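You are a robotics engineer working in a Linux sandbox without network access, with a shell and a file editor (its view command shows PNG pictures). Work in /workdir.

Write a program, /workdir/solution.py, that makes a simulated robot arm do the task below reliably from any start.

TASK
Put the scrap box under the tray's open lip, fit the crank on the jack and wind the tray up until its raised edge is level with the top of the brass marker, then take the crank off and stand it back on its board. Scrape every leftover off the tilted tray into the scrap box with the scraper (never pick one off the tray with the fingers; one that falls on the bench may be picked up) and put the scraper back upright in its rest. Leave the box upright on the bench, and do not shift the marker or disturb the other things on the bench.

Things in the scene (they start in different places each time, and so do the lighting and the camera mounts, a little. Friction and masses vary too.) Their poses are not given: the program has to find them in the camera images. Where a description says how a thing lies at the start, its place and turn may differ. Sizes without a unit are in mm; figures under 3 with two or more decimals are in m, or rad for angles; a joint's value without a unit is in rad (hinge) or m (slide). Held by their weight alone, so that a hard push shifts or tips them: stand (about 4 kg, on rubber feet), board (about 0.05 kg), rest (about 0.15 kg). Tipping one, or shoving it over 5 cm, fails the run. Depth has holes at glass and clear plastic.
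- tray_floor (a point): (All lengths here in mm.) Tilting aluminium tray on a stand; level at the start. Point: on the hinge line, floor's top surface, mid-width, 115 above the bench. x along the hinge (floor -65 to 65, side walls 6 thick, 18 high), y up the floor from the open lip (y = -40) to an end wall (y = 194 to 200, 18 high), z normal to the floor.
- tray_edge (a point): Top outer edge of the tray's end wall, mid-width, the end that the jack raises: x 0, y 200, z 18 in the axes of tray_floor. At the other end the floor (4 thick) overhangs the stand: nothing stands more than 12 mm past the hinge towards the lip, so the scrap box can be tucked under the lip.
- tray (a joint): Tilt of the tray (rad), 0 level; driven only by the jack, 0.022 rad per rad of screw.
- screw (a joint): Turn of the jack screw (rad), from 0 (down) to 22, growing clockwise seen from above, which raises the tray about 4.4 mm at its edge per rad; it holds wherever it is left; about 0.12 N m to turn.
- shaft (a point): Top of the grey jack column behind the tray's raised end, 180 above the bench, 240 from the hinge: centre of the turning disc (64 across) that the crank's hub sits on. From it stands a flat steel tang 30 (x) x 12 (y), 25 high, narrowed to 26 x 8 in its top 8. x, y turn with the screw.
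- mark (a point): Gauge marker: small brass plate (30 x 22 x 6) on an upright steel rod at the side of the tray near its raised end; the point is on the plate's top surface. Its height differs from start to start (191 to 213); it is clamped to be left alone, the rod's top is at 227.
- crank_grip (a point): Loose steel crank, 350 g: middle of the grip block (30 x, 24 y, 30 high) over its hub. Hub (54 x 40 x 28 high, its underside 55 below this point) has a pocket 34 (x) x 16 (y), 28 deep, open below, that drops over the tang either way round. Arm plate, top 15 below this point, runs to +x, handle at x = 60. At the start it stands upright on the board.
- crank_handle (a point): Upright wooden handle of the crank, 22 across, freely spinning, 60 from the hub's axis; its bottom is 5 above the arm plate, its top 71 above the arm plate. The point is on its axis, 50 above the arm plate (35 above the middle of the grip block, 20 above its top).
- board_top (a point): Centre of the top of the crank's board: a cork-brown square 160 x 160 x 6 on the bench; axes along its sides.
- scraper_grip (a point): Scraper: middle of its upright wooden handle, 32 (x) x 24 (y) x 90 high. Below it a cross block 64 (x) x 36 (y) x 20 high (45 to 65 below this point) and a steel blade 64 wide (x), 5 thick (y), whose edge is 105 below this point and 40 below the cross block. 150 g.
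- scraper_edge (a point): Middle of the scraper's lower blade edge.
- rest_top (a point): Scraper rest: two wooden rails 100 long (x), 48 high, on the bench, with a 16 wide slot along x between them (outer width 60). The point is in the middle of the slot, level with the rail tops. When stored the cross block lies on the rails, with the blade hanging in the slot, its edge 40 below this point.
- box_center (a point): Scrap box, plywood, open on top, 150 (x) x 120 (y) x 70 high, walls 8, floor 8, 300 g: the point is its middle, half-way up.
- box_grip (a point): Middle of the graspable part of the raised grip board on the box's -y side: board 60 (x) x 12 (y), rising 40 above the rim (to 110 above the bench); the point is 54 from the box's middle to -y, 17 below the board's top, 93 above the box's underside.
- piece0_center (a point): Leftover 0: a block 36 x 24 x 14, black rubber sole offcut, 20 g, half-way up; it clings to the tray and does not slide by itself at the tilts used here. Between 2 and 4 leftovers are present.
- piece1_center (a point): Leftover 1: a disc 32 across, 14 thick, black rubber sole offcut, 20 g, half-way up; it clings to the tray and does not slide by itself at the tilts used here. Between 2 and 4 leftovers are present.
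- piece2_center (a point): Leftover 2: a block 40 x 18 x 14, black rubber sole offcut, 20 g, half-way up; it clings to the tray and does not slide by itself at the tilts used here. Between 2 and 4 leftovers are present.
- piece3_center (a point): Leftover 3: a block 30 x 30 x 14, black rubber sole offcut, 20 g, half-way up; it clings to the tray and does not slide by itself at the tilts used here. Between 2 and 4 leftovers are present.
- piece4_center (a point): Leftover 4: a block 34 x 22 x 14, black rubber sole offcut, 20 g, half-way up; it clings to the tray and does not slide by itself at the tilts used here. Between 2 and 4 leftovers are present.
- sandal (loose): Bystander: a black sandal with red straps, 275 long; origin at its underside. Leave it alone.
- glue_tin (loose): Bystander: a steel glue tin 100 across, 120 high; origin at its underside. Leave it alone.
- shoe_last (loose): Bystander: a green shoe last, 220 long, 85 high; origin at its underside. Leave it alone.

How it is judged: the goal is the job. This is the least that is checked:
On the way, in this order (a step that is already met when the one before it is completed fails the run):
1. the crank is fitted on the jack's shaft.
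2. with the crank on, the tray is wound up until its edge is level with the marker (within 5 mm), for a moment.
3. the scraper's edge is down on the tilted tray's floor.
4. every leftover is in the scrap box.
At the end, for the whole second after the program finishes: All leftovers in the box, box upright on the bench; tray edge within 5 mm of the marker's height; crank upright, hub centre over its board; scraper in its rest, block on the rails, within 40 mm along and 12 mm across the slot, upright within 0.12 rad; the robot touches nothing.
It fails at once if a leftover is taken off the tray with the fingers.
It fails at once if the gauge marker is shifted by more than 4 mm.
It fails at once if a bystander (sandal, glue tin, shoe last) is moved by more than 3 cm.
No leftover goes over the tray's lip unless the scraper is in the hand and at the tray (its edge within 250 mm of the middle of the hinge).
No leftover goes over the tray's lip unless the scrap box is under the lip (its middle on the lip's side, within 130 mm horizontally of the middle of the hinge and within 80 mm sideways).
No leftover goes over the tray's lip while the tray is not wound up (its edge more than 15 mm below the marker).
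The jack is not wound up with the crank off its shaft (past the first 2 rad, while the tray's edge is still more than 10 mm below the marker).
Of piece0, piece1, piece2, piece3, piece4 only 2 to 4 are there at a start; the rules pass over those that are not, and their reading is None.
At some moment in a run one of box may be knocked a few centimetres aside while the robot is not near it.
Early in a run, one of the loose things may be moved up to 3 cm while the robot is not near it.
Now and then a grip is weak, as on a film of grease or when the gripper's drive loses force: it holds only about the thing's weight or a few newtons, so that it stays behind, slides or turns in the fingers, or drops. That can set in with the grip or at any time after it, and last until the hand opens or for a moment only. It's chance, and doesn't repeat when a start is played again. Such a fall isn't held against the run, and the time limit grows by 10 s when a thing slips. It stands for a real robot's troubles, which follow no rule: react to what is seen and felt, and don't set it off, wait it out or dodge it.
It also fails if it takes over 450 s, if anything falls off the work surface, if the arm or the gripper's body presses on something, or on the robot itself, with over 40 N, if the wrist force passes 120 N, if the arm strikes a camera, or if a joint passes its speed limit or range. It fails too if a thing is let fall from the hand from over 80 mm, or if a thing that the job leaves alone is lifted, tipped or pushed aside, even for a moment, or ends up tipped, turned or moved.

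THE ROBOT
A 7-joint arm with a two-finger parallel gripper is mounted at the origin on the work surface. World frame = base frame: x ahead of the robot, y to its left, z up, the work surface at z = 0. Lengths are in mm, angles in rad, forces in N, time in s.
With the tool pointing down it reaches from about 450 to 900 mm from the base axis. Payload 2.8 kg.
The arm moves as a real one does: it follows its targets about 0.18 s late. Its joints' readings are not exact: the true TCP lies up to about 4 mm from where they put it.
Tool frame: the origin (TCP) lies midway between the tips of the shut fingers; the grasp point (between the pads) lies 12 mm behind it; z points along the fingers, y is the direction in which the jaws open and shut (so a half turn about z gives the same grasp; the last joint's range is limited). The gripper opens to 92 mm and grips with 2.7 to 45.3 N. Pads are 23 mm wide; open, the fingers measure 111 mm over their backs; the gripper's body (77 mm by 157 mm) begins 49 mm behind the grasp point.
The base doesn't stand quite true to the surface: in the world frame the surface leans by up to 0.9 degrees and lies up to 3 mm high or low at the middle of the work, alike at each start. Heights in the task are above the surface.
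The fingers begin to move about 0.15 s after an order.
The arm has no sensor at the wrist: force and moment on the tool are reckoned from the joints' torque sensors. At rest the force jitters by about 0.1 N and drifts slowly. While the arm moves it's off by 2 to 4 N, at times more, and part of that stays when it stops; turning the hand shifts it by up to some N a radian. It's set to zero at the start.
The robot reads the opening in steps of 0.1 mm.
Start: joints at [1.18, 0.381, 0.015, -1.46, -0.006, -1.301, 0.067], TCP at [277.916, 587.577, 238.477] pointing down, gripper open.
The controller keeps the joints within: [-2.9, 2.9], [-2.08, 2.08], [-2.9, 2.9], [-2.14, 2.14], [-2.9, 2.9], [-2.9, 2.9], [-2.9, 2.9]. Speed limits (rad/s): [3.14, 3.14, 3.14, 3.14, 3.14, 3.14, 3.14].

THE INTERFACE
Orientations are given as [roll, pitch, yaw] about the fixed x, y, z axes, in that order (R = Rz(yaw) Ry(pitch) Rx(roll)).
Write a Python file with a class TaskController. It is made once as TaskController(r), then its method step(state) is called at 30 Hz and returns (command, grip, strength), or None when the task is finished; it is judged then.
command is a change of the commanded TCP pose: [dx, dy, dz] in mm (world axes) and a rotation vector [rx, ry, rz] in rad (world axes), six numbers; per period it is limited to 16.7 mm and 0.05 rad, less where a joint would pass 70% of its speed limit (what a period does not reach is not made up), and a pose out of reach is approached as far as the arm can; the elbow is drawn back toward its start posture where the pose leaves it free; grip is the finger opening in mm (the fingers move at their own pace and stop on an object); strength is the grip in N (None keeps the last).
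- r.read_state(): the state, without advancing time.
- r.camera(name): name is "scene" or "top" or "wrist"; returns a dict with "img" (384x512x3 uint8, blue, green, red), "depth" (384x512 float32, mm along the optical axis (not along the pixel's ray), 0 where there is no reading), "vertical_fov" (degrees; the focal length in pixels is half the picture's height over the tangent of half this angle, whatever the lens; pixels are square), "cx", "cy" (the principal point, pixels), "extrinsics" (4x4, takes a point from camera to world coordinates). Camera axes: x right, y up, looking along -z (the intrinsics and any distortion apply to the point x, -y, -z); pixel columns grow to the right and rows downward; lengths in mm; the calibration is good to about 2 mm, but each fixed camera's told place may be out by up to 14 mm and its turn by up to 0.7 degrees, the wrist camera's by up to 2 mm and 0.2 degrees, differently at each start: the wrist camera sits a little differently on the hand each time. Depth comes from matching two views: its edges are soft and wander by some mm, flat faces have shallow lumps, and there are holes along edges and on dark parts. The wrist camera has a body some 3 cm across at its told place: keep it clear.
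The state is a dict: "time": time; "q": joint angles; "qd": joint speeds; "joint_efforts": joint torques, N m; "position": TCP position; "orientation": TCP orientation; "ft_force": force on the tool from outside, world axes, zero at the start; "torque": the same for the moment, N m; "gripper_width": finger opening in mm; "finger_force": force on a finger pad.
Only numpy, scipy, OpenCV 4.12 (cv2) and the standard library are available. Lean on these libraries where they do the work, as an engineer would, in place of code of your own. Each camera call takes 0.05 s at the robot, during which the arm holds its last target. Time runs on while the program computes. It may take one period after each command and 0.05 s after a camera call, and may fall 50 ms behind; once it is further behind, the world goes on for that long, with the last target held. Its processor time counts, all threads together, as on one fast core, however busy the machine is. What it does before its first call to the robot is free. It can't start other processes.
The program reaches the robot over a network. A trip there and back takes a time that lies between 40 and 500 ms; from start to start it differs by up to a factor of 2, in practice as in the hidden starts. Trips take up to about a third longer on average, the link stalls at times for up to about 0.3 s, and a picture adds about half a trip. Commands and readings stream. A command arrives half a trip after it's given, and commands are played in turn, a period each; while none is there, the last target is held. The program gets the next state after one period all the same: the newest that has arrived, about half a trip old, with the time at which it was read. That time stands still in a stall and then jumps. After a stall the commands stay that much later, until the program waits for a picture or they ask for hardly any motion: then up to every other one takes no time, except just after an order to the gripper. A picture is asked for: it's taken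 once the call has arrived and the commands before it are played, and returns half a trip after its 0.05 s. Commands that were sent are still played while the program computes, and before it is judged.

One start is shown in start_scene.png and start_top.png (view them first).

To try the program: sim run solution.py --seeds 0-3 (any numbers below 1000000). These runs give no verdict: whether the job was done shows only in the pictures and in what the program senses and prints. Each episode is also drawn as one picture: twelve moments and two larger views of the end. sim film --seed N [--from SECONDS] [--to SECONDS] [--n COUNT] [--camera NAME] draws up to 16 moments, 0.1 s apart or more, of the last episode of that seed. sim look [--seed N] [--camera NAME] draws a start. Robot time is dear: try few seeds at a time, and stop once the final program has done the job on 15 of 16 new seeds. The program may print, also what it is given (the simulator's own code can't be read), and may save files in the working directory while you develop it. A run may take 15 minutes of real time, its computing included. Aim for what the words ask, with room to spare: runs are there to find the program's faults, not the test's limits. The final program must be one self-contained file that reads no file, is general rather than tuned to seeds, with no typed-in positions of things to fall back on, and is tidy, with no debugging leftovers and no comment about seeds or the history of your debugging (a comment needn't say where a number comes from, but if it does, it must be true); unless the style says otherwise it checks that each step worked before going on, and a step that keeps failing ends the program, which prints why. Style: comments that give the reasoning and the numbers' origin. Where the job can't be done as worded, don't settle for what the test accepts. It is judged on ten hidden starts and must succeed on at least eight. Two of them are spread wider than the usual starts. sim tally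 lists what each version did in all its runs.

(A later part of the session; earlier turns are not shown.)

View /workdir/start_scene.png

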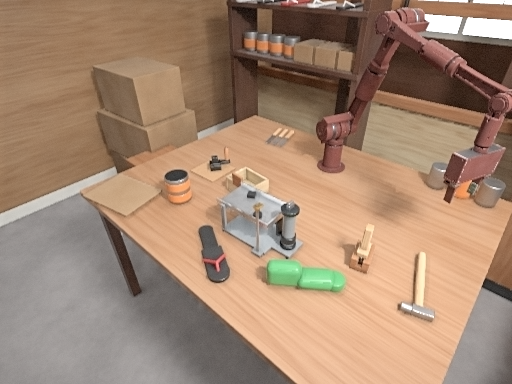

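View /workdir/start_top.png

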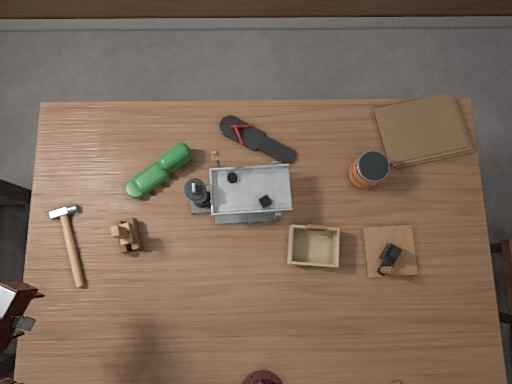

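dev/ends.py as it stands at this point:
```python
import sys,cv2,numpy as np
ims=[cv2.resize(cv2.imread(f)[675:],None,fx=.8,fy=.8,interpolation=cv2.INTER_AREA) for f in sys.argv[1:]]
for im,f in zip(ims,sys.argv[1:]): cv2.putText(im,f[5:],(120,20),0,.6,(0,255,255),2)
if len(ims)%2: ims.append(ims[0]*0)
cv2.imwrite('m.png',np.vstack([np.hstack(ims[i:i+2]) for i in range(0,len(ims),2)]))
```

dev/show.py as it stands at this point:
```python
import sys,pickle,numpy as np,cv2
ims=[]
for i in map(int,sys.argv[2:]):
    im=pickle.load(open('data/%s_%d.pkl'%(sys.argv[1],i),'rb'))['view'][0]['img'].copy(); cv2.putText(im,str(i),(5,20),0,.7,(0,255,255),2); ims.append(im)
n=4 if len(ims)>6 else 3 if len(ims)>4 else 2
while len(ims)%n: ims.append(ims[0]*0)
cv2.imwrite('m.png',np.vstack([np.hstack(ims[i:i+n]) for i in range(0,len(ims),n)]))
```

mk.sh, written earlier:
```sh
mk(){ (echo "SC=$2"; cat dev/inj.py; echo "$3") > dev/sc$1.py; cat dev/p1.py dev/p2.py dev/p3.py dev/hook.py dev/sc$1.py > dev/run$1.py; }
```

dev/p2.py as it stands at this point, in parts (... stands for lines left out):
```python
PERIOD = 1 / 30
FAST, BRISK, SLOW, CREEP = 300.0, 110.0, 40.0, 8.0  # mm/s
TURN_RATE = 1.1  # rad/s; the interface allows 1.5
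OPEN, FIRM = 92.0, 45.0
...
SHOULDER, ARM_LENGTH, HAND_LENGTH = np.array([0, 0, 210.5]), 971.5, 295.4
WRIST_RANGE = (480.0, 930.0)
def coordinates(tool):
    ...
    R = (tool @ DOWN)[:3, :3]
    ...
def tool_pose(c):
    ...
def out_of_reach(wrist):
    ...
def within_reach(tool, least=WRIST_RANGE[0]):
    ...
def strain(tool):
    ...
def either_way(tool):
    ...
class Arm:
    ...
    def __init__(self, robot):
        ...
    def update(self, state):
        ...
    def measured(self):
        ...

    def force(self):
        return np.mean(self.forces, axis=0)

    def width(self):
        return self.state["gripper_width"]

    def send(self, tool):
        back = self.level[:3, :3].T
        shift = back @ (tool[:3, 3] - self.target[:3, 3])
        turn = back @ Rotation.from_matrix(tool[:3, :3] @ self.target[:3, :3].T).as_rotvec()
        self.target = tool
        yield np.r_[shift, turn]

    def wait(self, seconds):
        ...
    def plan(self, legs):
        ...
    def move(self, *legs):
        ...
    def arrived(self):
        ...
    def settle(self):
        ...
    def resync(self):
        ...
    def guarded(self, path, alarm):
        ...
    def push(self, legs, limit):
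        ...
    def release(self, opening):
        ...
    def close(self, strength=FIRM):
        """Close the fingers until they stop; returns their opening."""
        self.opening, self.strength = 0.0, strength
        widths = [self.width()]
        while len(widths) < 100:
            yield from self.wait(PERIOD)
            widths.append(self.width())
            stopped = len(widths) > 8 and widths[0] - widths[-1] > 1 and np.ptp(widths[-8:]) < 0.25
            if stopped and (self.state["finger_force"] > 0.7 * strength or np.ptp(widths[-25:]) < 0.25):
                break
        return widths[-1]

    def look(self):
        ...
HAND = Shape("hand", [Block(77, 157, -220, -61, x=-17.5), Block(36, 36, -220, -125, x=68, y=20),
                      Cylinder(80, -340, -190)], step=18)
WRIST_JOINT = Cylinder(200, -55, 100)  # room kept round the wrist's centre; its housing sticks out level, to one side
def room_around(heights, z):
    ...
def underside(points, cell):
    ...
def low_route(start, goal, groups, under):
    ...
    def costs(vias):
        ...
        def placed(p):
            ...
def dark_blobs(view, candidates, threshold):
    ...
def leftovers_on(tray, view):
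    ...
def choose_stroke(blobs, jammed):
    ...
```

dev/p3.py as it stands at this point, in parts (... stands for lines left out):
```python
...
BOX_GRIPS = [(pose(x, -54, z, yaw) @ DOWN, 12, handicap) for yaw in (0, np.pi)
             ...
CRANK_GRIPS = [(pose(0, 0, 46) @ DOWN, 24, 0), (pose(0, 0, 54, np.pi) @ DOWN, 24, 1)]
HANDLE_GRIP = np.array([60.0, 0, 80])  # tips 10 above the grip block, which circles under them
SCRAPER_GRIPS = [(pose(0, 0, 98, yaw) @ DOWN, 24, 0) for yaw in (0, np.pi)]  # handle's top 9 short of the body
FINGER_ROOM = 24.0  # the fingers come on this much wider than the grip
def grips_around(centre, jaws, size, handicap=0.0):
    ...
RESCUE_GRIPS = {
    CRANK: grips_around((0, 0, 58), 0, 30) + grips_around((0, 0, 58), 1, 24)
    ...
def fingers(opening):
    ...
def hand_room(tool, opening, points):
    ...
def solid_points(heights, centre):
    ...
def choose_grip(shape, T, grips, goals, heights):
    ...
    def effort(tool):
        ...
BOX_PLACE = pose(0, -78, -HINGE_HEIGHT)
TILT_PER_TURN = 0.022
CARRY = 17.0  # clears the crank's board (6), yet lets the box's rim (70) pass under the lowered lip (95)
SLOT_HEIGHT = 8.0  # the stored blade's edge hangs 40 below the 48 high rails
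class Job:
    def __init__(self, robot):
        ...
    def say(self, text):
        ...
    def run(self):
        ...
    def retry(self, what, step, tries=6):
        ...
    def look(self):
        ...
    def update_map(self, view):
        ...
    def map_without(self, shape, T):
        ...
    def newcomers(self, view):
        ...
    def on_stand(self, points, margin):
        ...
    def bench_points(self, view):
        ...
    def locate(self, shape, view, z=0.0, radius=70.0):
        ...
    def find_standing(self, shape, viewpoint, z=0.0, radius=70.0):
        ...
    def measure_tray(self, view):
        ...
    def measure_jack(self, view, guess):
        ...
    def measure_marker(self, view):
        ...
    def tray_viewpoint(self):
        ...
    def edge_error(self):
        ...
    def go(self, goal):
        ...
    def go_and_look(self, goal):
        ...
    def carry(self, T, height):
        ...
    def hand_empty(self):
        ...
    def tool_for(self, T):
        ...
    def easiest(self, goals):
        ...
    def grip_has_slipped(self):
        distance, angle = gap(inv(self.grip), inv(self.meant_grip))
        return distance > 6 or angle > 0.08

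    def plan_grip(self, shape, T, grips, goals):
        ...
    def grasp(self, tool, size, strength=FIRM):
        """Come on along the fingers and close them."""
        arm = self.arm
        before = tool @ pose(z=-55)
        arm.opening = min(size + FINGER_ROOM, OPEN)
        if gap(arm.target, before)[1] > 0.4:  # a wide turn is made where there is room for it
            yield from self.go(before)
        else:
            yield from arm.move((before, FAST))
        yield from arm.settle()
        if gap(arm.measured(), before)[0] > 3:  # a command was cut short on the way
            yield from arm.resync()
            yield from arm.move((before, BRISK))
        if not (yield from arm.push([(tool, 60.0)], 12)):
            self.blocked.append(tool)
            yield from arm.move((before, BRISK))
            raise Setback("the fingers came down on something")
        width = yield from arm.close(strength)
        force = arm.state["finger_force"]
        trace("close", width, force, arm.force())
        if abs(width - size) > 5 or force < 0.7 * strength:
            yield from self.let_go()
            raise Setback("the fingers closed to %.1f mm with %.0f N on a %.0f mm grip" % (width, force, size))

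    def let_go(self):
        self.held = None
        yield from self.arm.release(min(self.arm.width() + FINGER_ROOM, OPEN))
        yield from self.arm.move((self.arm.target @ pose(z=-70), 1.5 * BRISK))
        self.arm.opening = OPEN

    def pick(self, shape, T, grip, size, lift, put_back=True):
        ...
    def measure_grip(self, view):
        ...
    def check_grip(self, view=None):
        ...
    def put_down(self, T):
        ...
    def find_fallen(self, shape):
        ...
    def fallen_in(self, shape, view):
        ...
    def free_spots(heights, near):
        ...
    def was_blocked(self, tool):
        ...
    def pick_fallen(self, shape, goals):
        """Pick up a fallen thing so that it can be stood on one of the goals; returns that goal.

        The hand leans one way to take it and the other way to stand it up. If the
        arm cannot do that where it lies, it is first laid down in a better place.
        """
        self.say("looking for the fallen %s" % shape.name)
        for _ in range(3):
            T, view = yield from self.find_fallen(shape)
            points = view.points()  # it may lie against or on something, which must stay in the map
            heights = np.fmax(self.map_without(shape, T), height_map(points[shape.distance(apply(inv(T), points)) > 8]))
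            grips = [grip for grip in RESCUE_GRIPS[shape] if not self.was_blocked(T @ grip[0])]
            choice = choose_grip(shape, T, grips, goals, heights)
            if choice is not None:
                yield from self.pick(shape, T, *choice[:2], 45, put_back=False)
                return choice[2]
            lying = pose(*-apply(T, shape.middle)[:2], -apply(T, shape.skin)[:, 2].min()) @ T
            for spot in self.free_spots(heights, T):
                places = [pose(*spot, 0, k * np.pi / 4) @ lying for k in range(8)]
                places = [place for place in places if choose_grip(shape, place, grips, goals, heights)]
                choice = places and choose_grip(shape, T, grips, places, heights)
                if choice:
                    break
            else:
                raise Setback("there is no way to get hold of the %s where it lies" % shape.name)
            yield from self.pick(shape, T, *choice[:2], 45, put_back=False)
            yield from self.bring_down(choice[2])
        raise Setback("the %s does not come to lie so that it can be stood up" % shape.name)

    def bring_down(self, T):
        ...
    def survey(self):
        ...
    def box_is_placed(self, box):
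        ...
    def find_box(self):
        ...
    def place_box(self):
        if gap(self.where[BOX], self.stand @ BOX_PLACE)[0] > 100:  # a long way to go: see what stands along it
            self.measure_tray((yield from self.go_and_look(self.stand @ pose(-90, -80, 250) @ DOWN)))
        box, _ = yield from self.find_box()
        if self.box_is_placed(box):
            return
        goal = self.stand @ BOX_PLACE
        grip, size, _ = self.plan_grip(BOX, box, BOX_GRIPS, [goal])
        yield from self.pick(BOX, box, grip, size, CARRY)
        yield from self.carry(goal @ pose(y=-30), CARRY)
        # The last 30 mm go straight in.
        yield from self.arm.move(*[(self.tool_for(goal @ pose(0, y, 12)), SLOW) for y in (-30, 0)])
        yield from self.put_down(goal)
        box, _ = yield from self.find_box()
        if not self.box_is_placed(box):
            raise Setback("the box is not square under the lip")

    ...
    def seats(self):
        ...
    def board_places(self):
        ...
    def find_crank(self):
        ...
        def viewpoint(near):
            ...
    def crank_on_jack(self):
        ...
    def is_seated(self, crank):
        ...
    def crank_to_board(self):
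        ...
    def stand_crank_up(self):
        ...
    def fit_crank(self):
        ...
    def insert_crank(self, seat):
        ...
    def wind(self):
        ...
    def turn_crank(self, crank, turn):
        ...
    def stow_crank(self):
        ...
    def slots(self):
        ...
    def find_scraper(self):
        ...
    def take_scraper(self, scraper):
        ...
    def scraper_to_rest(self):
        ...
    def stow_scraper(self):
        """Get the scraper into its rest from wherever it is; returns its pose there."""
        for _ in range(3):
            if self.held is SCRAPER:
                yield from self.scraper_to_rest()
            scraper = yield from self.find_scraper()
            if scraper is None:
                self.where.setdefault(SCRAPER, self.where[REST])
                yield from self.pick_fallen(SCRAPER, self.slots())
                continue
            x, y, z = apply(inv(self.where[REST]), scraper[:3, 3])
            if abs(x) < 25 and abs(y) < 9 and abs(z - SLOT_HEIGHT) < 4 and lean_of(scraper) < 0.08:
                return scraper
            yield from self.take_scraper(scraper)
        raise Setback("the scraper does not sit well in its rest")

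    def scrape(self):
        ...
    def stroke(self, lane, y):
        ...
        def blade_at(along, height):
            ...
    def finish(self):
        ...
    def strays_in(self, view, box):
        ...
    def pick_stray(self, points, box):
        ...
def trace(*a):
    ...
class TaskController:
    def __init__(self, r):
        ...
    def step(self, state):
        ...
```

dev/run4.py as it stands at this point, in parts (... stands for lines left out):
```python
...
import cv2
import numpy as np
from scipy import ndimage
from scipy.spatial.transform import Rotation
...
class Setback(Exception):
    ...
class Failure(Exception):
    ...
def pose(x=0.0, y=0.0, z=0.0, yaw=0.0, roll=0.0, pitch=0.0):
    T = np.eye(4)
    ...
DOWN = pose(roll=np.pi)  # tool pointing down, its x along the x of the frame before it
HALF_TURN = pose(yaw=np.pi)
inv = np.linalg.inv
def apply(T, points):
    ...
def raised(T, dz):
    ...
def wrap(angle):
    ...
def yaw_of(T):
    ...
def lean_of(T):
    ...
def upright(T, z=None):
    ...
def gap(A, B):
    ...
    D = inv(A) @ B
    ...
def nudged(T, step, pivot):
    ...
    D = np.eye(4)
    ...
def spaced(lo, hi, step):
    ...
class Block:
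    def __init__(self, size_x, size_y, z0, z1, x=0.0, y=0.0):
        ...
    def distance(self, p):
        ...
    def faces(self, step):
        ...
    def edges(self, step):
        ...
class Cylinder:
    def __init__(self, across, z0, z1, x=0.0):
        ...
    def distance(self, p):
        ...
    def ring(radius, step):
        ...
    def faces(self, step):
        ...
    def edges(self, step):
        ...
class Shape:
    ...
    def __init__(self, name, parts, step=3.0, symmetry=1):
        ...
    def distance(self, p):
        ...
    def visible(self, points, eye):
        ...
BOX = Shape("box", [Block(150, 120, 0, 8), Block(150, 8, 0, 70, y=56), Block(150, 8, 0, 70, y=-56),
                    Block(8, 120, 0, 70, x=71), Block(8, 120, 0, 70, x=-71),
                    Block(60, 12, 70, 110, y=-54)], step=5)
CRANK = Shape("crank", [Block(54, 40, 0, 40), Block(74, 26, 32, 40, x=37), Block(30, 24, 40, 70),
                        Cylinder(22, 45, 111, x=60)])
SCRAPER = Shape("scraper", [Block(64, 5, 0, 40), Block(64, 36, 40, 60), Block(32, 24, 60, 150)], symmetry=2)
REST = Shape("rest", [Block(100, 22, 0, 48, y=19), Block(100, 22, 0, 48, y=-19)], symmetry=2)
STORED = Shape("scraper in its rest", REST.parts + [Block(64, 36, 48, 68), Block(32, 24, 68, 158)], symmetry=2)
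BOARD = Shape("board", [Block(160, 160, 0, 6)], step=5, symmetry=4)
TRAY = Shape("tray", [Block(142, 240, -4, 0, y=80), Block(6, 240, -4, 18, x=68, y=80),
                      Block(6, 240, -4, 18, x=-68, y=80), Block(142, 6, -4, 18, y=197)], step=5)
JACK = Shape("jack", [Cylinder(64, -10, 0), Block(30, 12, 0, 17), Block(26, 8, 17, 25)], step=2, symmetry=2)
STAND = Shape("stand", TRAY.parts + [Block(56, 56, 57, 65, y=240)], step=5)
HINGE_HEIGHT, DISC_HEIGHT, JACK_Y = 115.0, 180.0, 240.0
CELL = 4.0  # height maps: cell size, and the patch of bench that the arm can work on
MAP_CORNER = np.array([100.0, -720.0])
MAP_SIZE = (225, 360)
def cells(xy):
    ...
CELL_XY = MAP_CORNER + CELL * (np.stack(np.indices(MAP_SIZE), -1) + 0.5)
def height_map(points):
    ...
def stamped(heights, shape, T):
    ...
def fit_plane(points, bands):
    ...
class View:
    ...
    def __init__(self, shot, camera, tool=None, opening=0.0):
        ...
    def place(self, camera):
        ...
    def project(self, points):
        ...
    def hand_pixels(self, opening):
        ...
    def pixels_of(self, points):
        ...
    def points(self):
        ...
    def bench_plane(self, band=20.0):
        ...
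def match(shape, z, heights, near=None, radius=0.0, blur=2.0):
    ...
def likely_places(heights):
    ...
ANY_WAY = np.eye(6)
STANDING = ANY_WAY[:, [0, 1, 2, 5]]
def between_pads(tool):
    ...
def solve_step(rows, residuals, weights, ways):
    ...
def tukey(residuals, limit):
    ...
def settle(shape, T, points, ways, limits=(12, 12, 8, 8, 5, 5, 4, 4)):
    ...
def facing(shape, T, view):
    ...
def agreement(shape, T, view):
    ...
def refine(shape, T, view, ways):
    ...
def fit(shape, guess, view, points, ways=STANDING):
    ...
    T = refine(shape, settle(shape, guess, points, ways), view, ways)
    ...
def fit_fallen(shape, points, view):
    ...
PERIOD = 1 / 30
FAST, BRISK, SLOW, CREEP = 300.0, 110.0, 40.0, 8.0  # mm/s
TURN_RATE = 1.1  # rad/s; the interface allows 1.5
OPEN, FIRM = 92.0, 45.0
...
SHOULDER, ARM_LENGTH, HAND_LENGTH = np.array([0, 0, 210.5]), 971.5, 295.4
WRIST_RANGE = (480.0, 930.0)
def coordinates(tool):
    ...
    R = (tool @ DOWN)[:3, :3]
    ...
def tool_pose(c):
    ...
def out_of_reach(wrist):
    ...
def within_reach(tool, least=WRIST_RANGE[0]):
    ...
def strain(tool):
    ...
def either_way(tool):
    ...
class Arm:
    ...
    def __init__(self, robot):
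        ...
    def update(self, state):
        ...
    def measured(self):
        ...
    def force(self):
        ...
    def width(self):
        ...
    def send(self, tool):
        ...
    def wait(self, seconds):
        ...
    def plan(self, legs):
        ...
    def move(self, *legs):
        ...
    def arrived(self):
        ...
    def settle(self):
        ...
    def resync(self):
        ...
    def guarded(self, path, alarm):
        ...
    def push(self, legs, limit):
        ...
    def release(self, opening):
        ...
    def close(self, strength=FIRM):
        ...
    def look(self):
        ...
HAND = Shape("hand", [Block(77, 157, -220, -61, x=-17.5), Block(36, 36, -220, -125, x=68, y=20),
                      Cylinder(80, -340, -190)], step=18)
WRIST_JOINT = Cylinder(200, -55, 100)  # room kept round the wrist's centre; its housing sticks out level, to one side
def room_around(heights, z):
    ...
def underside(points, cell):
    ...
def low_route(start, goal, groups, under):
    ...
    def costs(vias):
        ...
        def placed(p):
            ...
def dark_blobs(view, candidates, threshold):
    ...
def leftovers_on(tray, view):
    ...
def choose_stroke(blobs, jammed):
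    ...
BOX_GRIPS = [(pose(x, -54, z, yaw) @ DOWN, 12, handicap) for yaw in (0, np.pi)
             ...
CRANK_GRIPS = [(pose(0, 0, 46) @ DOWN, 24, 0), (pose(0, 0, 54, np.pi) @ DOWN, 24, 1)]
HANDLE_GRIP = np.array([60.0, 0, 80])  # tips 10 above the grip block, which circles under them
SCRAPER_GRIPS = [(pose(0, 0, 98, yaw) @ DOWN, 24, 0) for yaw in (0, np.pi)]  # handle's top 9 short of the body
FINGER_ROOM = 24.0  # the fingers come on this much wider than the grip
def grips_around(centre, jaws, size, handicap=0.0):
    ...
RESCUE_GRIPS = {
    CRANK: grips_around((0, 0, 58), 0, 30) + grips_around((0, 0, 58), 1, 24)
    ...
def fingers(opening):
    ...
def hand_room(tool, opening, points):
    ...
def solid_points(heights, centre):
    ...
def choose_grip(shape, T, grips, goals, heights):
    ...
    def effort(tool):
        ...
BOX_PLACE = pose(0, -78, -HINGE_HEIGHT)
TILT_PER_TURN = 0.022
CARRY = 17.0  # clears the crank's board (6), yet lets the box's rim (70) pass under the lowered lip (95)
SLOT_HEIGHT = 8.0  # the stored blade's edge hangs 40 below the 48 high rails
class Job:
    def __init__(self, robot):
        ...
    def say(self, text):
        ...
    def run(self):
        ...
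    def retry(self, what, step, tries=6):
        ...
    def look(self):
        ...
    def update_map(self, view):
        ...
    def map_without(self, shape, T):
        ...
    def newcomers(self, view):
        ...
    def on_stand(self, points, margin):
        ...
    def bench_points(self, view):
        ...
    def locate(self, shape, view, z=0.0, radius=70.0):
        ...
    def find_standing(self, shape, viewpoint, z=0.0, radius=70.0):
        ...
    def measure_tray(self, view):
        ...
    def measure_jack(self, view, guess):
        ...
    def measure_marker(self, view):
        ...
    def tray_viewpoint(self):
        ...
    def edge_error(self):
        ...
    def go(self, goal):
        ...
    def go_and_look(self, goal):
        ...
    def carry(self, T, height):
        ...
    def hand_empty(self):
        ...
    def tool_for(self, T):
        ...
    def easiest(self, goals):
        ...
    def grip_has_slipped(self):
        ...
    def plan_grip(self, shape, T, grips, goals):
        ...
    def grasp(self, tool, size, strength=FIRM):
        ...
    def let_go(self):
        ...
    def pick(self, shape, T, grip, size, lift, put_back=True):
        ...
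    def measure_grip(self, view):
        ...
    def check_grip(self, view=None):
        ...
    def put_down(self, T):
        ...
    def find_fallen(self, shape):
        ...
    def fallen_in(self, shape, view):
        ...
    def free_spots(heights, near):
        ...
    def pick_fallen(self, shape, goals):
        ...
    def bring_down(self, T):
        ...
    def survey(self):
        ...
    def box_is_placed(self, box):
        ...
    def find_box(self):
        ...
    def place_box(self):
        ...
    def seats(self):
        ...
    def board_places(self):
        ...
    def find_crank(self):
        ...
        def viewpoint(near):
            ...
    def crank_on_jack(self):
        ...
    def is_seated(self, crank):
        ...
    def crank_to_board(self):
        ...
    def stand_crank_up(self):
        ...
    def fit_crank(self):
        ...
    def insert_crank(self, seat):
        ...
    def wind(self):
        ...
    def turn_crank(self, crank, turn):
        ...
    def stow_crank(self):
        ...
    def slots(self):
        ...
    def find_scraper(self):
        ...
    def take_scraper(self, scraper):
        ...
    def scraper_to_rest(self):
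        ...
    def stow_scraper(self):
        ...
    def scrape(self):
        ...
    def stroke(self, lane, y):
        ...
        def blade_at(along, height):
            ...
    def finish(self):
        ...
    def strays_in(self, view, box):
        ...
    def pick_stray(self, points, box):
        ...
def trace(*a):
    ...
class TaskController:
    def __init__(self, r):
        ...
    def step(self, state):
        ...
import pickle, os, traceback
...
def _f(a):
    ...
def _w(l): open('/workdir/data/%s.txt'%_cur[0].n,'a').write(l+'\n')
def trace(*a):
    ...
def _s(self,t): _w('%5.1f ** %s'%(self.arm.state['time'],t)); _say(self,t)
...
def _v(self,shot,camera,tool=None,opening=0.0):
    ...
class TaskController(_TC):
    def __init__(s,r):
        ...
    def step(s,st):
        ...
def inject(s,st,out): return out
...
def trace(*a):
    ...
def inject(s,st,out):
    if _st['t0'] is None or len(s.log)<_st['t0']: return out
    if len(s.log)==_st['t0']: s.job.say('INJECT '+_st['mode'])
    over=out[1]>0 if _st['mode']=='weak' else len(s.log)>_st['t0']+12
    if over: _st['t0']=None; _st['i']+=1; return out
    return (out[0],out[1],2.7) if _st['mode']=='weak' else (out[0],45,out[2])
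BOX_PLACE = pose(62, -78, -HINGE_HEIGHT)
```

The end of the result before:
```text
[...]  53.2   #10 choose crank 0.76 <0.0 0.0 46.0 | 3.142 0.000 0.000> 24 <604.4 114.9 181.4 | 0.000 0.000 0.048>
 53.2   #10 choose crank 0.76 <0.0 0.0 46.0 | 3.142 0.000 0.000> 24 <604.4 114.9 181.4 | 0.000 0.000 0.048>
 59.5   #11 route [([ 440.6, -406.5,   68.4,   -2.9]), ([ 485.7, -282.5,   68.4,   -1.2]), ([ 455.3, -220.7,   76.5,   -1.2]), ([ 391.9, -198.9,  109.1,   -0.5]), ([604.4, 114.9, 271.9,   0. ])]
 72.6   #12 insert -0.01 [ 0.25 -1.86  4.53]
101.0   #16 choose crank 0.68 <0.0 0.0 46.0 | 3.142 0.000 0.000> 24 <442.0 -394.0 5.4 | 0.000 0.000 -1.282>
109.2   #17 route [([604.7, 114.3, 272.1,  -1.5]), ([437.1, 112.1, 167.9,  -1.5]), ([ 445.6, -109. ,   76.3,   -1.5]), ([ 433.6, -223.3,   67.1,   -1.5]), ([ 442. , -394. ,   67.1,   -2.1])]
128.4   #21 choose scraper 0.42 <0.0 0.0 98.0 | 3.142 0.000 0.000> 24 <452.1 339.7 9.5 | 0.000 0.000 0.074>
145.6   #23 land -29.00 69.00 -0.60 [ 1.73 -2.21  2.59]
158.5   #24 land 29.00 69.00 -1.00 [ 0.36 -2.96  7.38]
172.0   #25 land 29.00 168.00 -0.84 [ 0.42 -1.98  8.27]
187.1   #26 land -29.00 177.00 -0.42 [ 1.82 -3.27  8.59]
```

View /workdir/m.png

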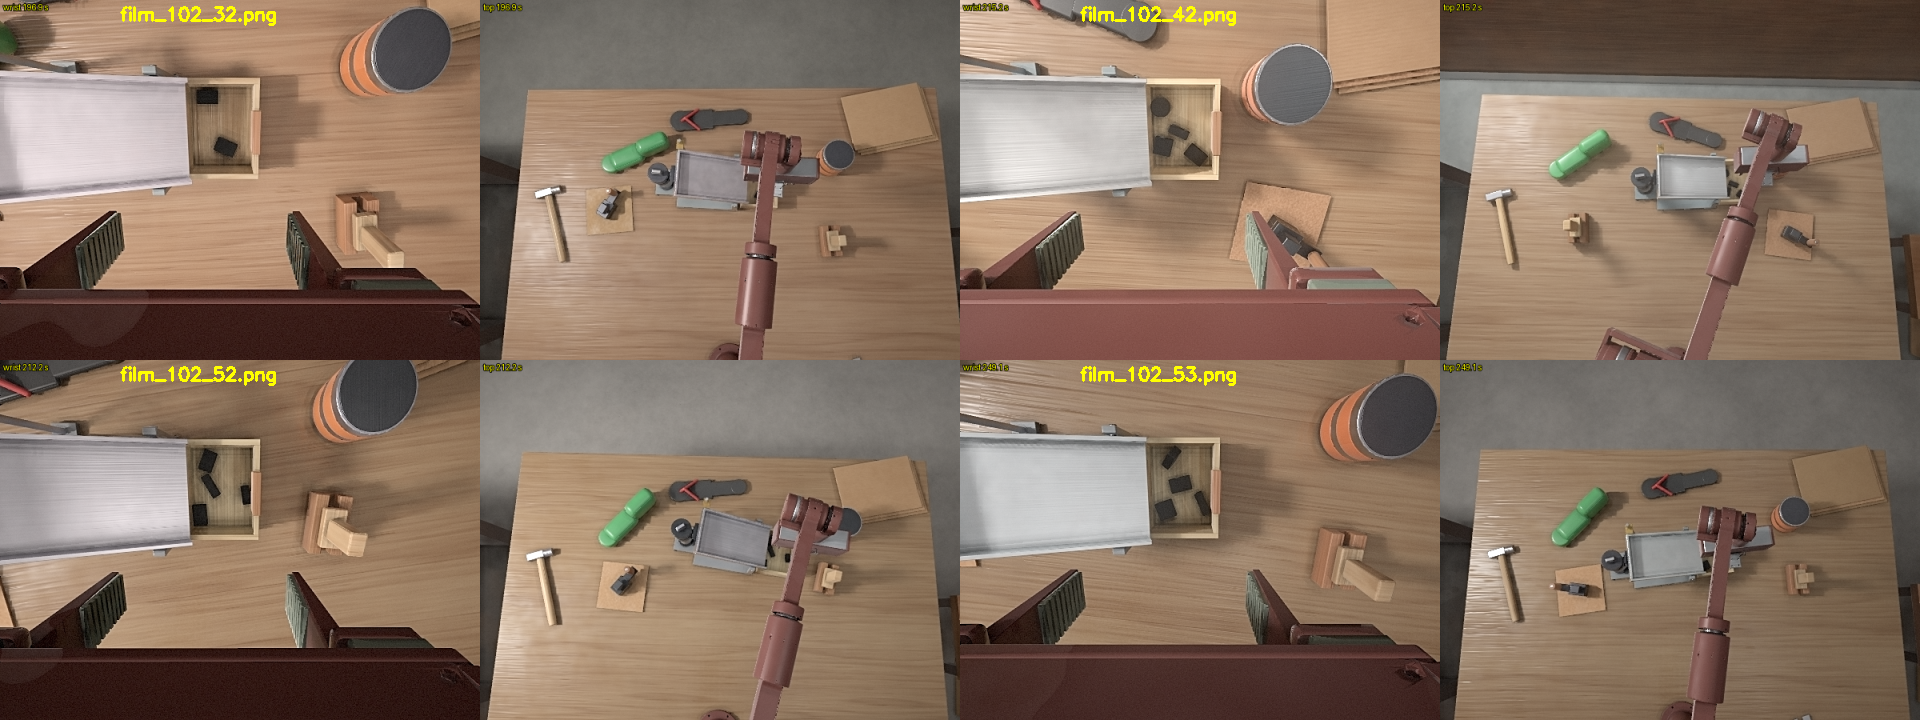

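```bash
cd /workdir; python3 - <<'E'
def rep(a,b):
    global s
    assert a in s,a
    s=s.replace(a,b)
s=open('dev/p2.py').read()
rep('''(self.state["finger_force"] > 0.7 * strength or''','''(not self.grip_is_weak() or''')
rep('''    def send(self''','''    def grip_is_weak(self):
        return self.state["finger_force"] < 0.7 * self.strength

    def send(self''')
open('dev/p2.py','w').write(s)
s=open('dev/p3.py').read()
a=s.index("        width = yield from arm.close(strength)"); b=s.index("    def let_go")
s=s[:a]+'''        for _ in range(3):
            width = yield from arm.close(strength)
            trace("close", width, arm.state["finger_force"], arm.force())
            if abs(width - size) > 5:
                break
            if not arm.grip_is_weak():
                return
            self.say("the grip feels weak; gripping again")
            yield from arm.release(min(size + FINGER_ROOM, OPEN))
        yield from self.let_go()
        raise Setback("no firm hold: the fingers closed to %.1f mm on a %.0f mm grip" % (width, size))

'''+s[b:]
rep("return distance > 6 or angle > 0.08","return distance > 6 or angle > 0.08 or self.arm.grip_is_weak()")
rep("tries=6","tries=8")
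rep('''        yield from self.carry(goal @ pose(y=-30), CARRY)
        # The last 30 mm go straight in.
        yield from self.arm.move(*[(self.tool_for(goal @ pose(0, y, 12)), SLOW) for y in (-30, 0)])
''','''        # The last 30 mm go straight in; fewer if something stands close behind the box's place.
        behind = apply(goal, [[x, -60, 0] for x in range(-75, 76, 15)])
        run_in = np.clip(room_around(self.map, 12)[cells(behind[:, :2])].min() - 20, 8, 30)
        yield from self.carry(goal @ pose(y=-run_in), CARRY)
        yield from self.arm.move(*[(self.tool_for(goal @ pose(0, y, 12)), SLOW) for y in (-run_in, 0)])
''')
open('dev/p3.py','w').write(s)
E
rm -f data/*_[0-9]*.pkl; . dev/mk.sh
mk 1 "[('route:crank',2,1.5,'drop')]"
mk 2 "[('land:scraper',1,1.8,'drop')]"
mk 3 "[]" "BOX_PLACE = pose(62, -78, -HINGE_HEIGHT)"
mk 4 "[('route:crank',1,3.0,'drop')]"
sim run dev/run1.py --seeds 13 > dev/o1.txt 2>&1 &
sim run dev/run2.py --seeds 28 > dev/o2.txt 2>&1 &
sim run dev/run3.py --seeds 14 > dev/o3.txt 2>&1 &
sim run dev/run4.py --seeds 40 > dev/o4.txt 2>&1 &
wait; cat dev/o[1-4].txt; python3 dev/ends.py $(cat dev/o[1-4].txt | grep -o "pics/film.*png")
```

View /workdir/m.png

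```text
seed 13: ran (213.01 s, 9.55 s of it while the program computed)
  peaks (forces smoothed over 0.04 s; joint_speed as a share of its limit): {'wrist_N': 16.05, 'joint_speed': 0.43}
  printed:
    data 88f1b9b1
     16.2 s  2 leftovers on the tray
     16.2 s  done: survey the bench
     41.5 s  done: put the box under the lip
     69.0 s  done: fit the crank
     70.5 s  the tray's edge is -59.9 mm from the marker (193.5)
     92.6 s  the tray's edge is +0.3 mm from the marker (193.5)
     92.6 s  done: wind the tray up
    103.7 s  INJECT drop
    108.1 s  setback while trying to put the crank back: the crank was lost from the grip
    113.2 s  looking for the fallen crank
    132.3 s  done: put the crank back
    197.0 s  done: scrape the tray
    208.9 s  done: put the scraper back
    211.2 s  done: check tray, box and bench
    211.2 s  the job is done
seed 13 drawn, picture: /workdir/pics/film_104_13.png
1 run
seed 28: ran (189.99 s, 8.41 s of it while the program computed)
  peaks (forces smoothed over 0.04 s; joint_speed as a share of its limit): {'wrist_N': 8.43, 'joint_speed': 0.39}
  printed:
    data f9696e24
     16.2 s  3 leftovers on the tray
     16.2 s  done: survey the bench
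     42.6 s  done: put the box under the lip
     65.5 s  done: fit the crank
     67.1 s  the tray's edge is -59.0 mm from the marker (192.3)
     89.7 s  the tray's edge is +0.2 mm from the marker (192.0)
     89.7 s  done: wind the tray up
    110.2 s  done: put the crank back
    153.5 s  INJECT drop
    172.7 s  done: scrape the tray
    185.6 s  done: put the scraper back
    188.2 s  done: check tray, box and bench
    188.2 s  the job is done
seed 28 drawn, picture: /workdir/pics/film_103_28.png
1 run
seed 14: ran (216.17 s, 8.63 s of it while the program computed)
  peaks (forces smoothed over 0.04 s; joint_speed as a share of its limit): {'wrist_N': 15.21, 'joint_speed': 0.5}
  printed:
    data 1211d213
     15.9 s  3 leftovers on the tray
     15.9 s  done: survey the bench
     30.6 s  setback while trying to put the box under the lip: no firm hold: the fingers closed to 0.5 mm on a 12 mm grip
     59.1 s  done: put the box under the lip
     81.4 s  done: fit the crank
     82.7 s  the tray's edge is -72.8 mm from the marker (207.4)
    107.8 s  the tray's edge is +0.3 mm from the marker (207.5)
    107.8 s  done: wind the tray up
    128.1 s  done: put the crank back
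    184.7 s  done: scrape the tray
    196.8 s  done: put the scraper back
    200.3 s  a leftover lies beside the box
    214.4 s  done: check tray, box and bench
    214.4 s  the job is done
seed 14 drawn, picture: /workdir/pics/film_106_14.png
1 run
seed 40: ran (166.26 s, 13.97 s of it while the program computed)
  peaks (forces smoothed over 0.04 s; joint_speed as a share of its limit): {'wrist_N': 16.47, 'joint_speed': 0.43}
  printed:
    data 5c64c70f
     15.7 s  3 leftovers on the tray
     15.7 s  done: survey the bench
     39.1 s  setback while trying to put the box under the lip: the box is not square under the lip
     56.1 s  done: put the box under the lip
     68.4 s  INJECT drop
     72.9 s  setback while trying to fit the crank: the crank was lost from the grip
     76.6 s  looking for the fallen crank
    132.2 s  setback while trying to fit the crank: the crank was lost from the grip
    139.1 s  looking for the fallen crank
    164.4 s  giving up: the crank is nowhere to be seen
seed 40 drawn, picture: /workdir/pics/film_105_40.png
1 run
```

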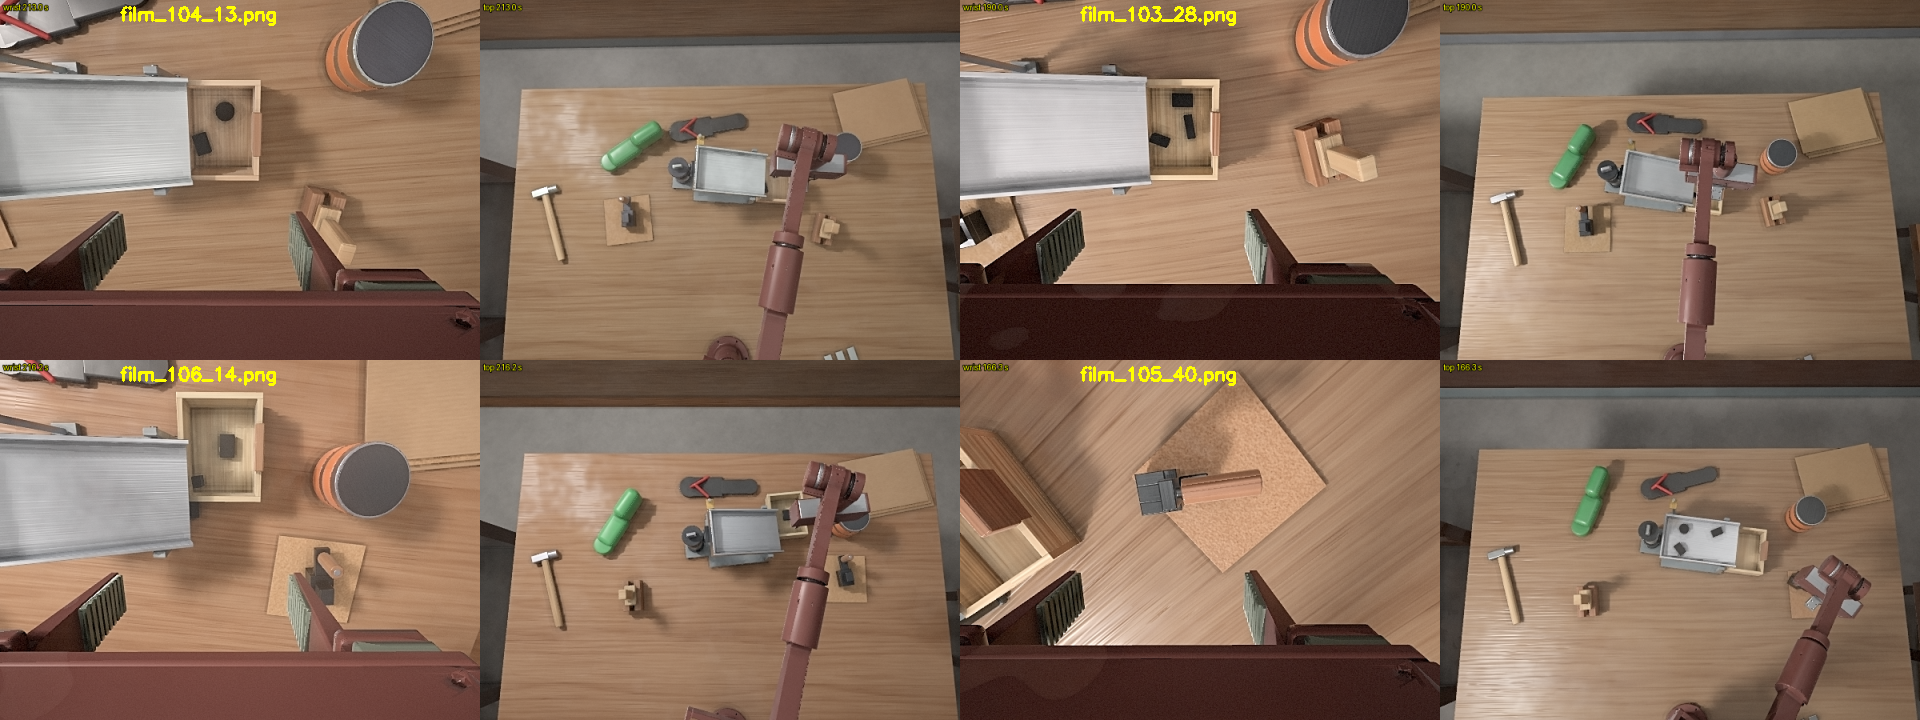

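```bash
cd /workdir; sed -n '/INJECT/,$p' data/5c64c70f.txt | grep -v "crank inf" | cut -c1-170; python3 dev/show.py 5c64c70f 19 20 21 22 23 24 25 26 27 28 29 30
```

View /workdir/m.png

```text
 68.4 ** INJECT drop
 72.9 ** setback while trying to fit the crank: the crank was lost from the grip
 74.5   #16 onjack  <-0.3 0.3 6.1 | 0.008 -0.039 0.037> 0.00
 74.5   #16 jack  <605.2 112.5 179.9 | 0.000 0.000 -0.220> 0.95
 76.6   #17 locate crank <602.0 100.4 3.7 | 0.000 0.000 -0.813> 0.28
 76.6 ** looking for the fallen crank
 78.7   #18 fallen crank 2880.00 <403.4 7.6 27.0 | 2.249 -1.555 -2.089> 0.78
 81.1   #19 fallen crank 3008.00 <406.2 7.4 26.7 | 2.841 -1.563 -2.685> 0.91
 81.1   #19 choose crank 7.51 <49.6 -0.0 92.0 | -3.142 -1.047 -3.142> 22 <418.0 -434.0 3.5 | 0.000 0.000 0.978>
 81.1   #19 choose crank 6.71 <49.6 -0.0 92.0 | -3.142 -1.047 -3.142> 22 <418.0 -434.0 3.5 | 0.000 0.000 0.978>
 81.1   #19 choose crank 7.33 <49.6 -0.0 92.0 | -3.142 -1.047 -3.142> 22 <418.0 -434.0 3.5 | 0.000 0.000 0.978>
 81.1   #19 choose crank 6.29 <51.5 -0.0 89.5 | -3.142 -0.785 -3.142> 22 <418.0 -434.0 3.5 | 0.000 0.000 0.978>
 81.1   #19 choose crank 5.87 <51.5 0.0 106.5 | 0.000 0.785 3.142> 22 <415.5 203.0 27.3 | 2.841 -1.563 -1.115>
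 87.3   #19 close 21.25 44.97 [ 3.1  -1.12 -0.25]
 89.2   #20 grip crank <-2.1 -0.0 0.7 | -0.000 0.025 0.000> 0.94
 93.5   #21 grip crank <-2.0 -0.0 0.6 | -0.000 0.020 0.000> 0.91
101.8   #22 fallen crank 2832.00 <415.2 201.7 26.7 | -2.385 -1.565 -2.179> 0.92
104.1   #23 fallen crank 3056.00 <412.9 126.7 91.1 | 2.696 0.034 1.732> 0.28
106.5   #24 fallen crank 2912.00 <416.5 202.3 26.7 | 1.555 -1.564 0.141> 0.90
108.9   #25 fallen crank 3040.00 <416.1 201.1 26.8 | 1.731 -1.542 -0.030> 0.95
108.9   #25 choose crank 7.42 <49.6 -0.0 92.0 | -3.142 -1.047 -3.142> 22 <418.0 -434.0 3.5 | 0.000 0.000 0.978>
115.3   #25 close 21.25 44.97 [ 1.27 -2.26  1.81]
117.2   #26 grip crank <-2.2 -0.0 1.1 | 0.000 0.018 0.000> 0.93
123.0   #27 grip crank <1.0 -0.0 -1.7 | 0.000 -0.017 0.000> 0.36
132.2 ** setback while trying to fit the crank: the crank was lost from the grip
135.6   #28 onjack  <-3.6 0.4 -8.1 | 0.009 0.046 0.029> 0.00
135.6   #28 jack  <605.3 112.7 179.9 | 0.000 0.000 -0.150> 0.95
139.1   #29 locate crank <455.5 -378.8 17.8 | 0.000 0.000 -2.163> 0.42
139.1 ** looking for the fallen crank
141.4   #30 fallen crank 2800.00 <468.7 -357.5 31.0 | -0.929 -1.561 1.923> 0.92
143.8   #31 fallen crank 3024.00 <453.0 -385.9 60.5 | -0.038 -0.010 -2.290> 0.29
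146.2   #32 fallen crank 2704.00 <469.0 -359.2 31.0 | -1.623 -1.521 2.656> 0.92
148.5   #33 fallen crank 3152.00 <442.1 -427.5 95.7 | -2.795 0.043 0.942> 0.41
151.3   #34 fallen crank 3536.00 <466.9 -357.5 31.3 | -1.939 -1.564 2.943> 0.86
154.1   #35 fallen crank 2832.00 <441.3 -427.1 96.2 | -2.785 0.057 0.923> 0.37
156.9   #36 fallen crank 2528.00 <471.4 -358.1 30.2 | -1.583 -1.565 2.576> 0.95
159.6   #37 fallen crank 2960.00 <426.2 -414.5 101.1 | -3.054 0.050 0.724> 0.29
162.0   #38 fallen crank 2672.00 <470.1 -356.6 31.1 | 0.306 -1.561 0.670> 0.92
164.4   #39 fallen crank 2864.00 <441.7 -427.2 96.3 | -2.815 0.006 0.945> 0.38
164.4 ** giving up: the crank is nowhere to be seen
```

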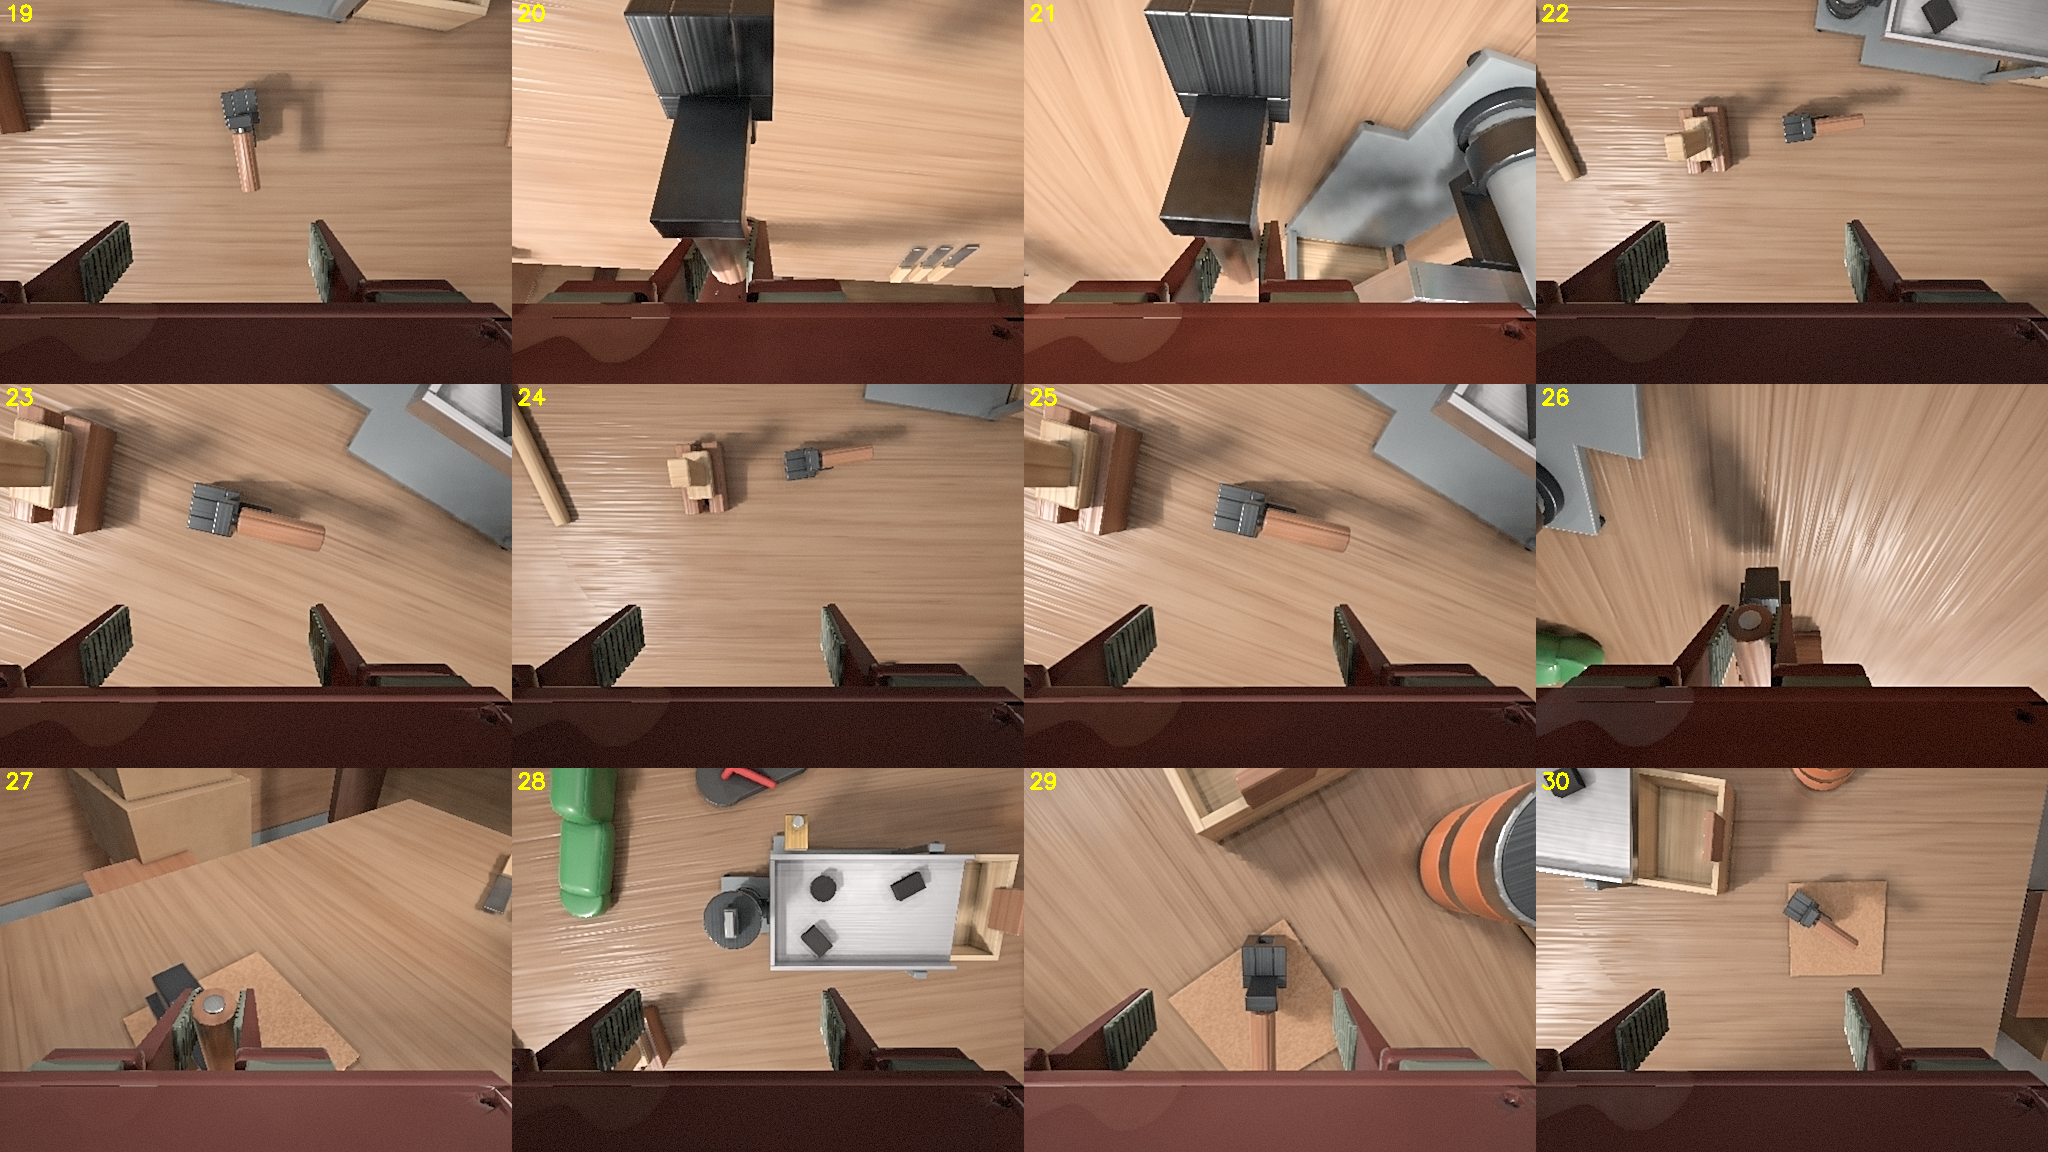

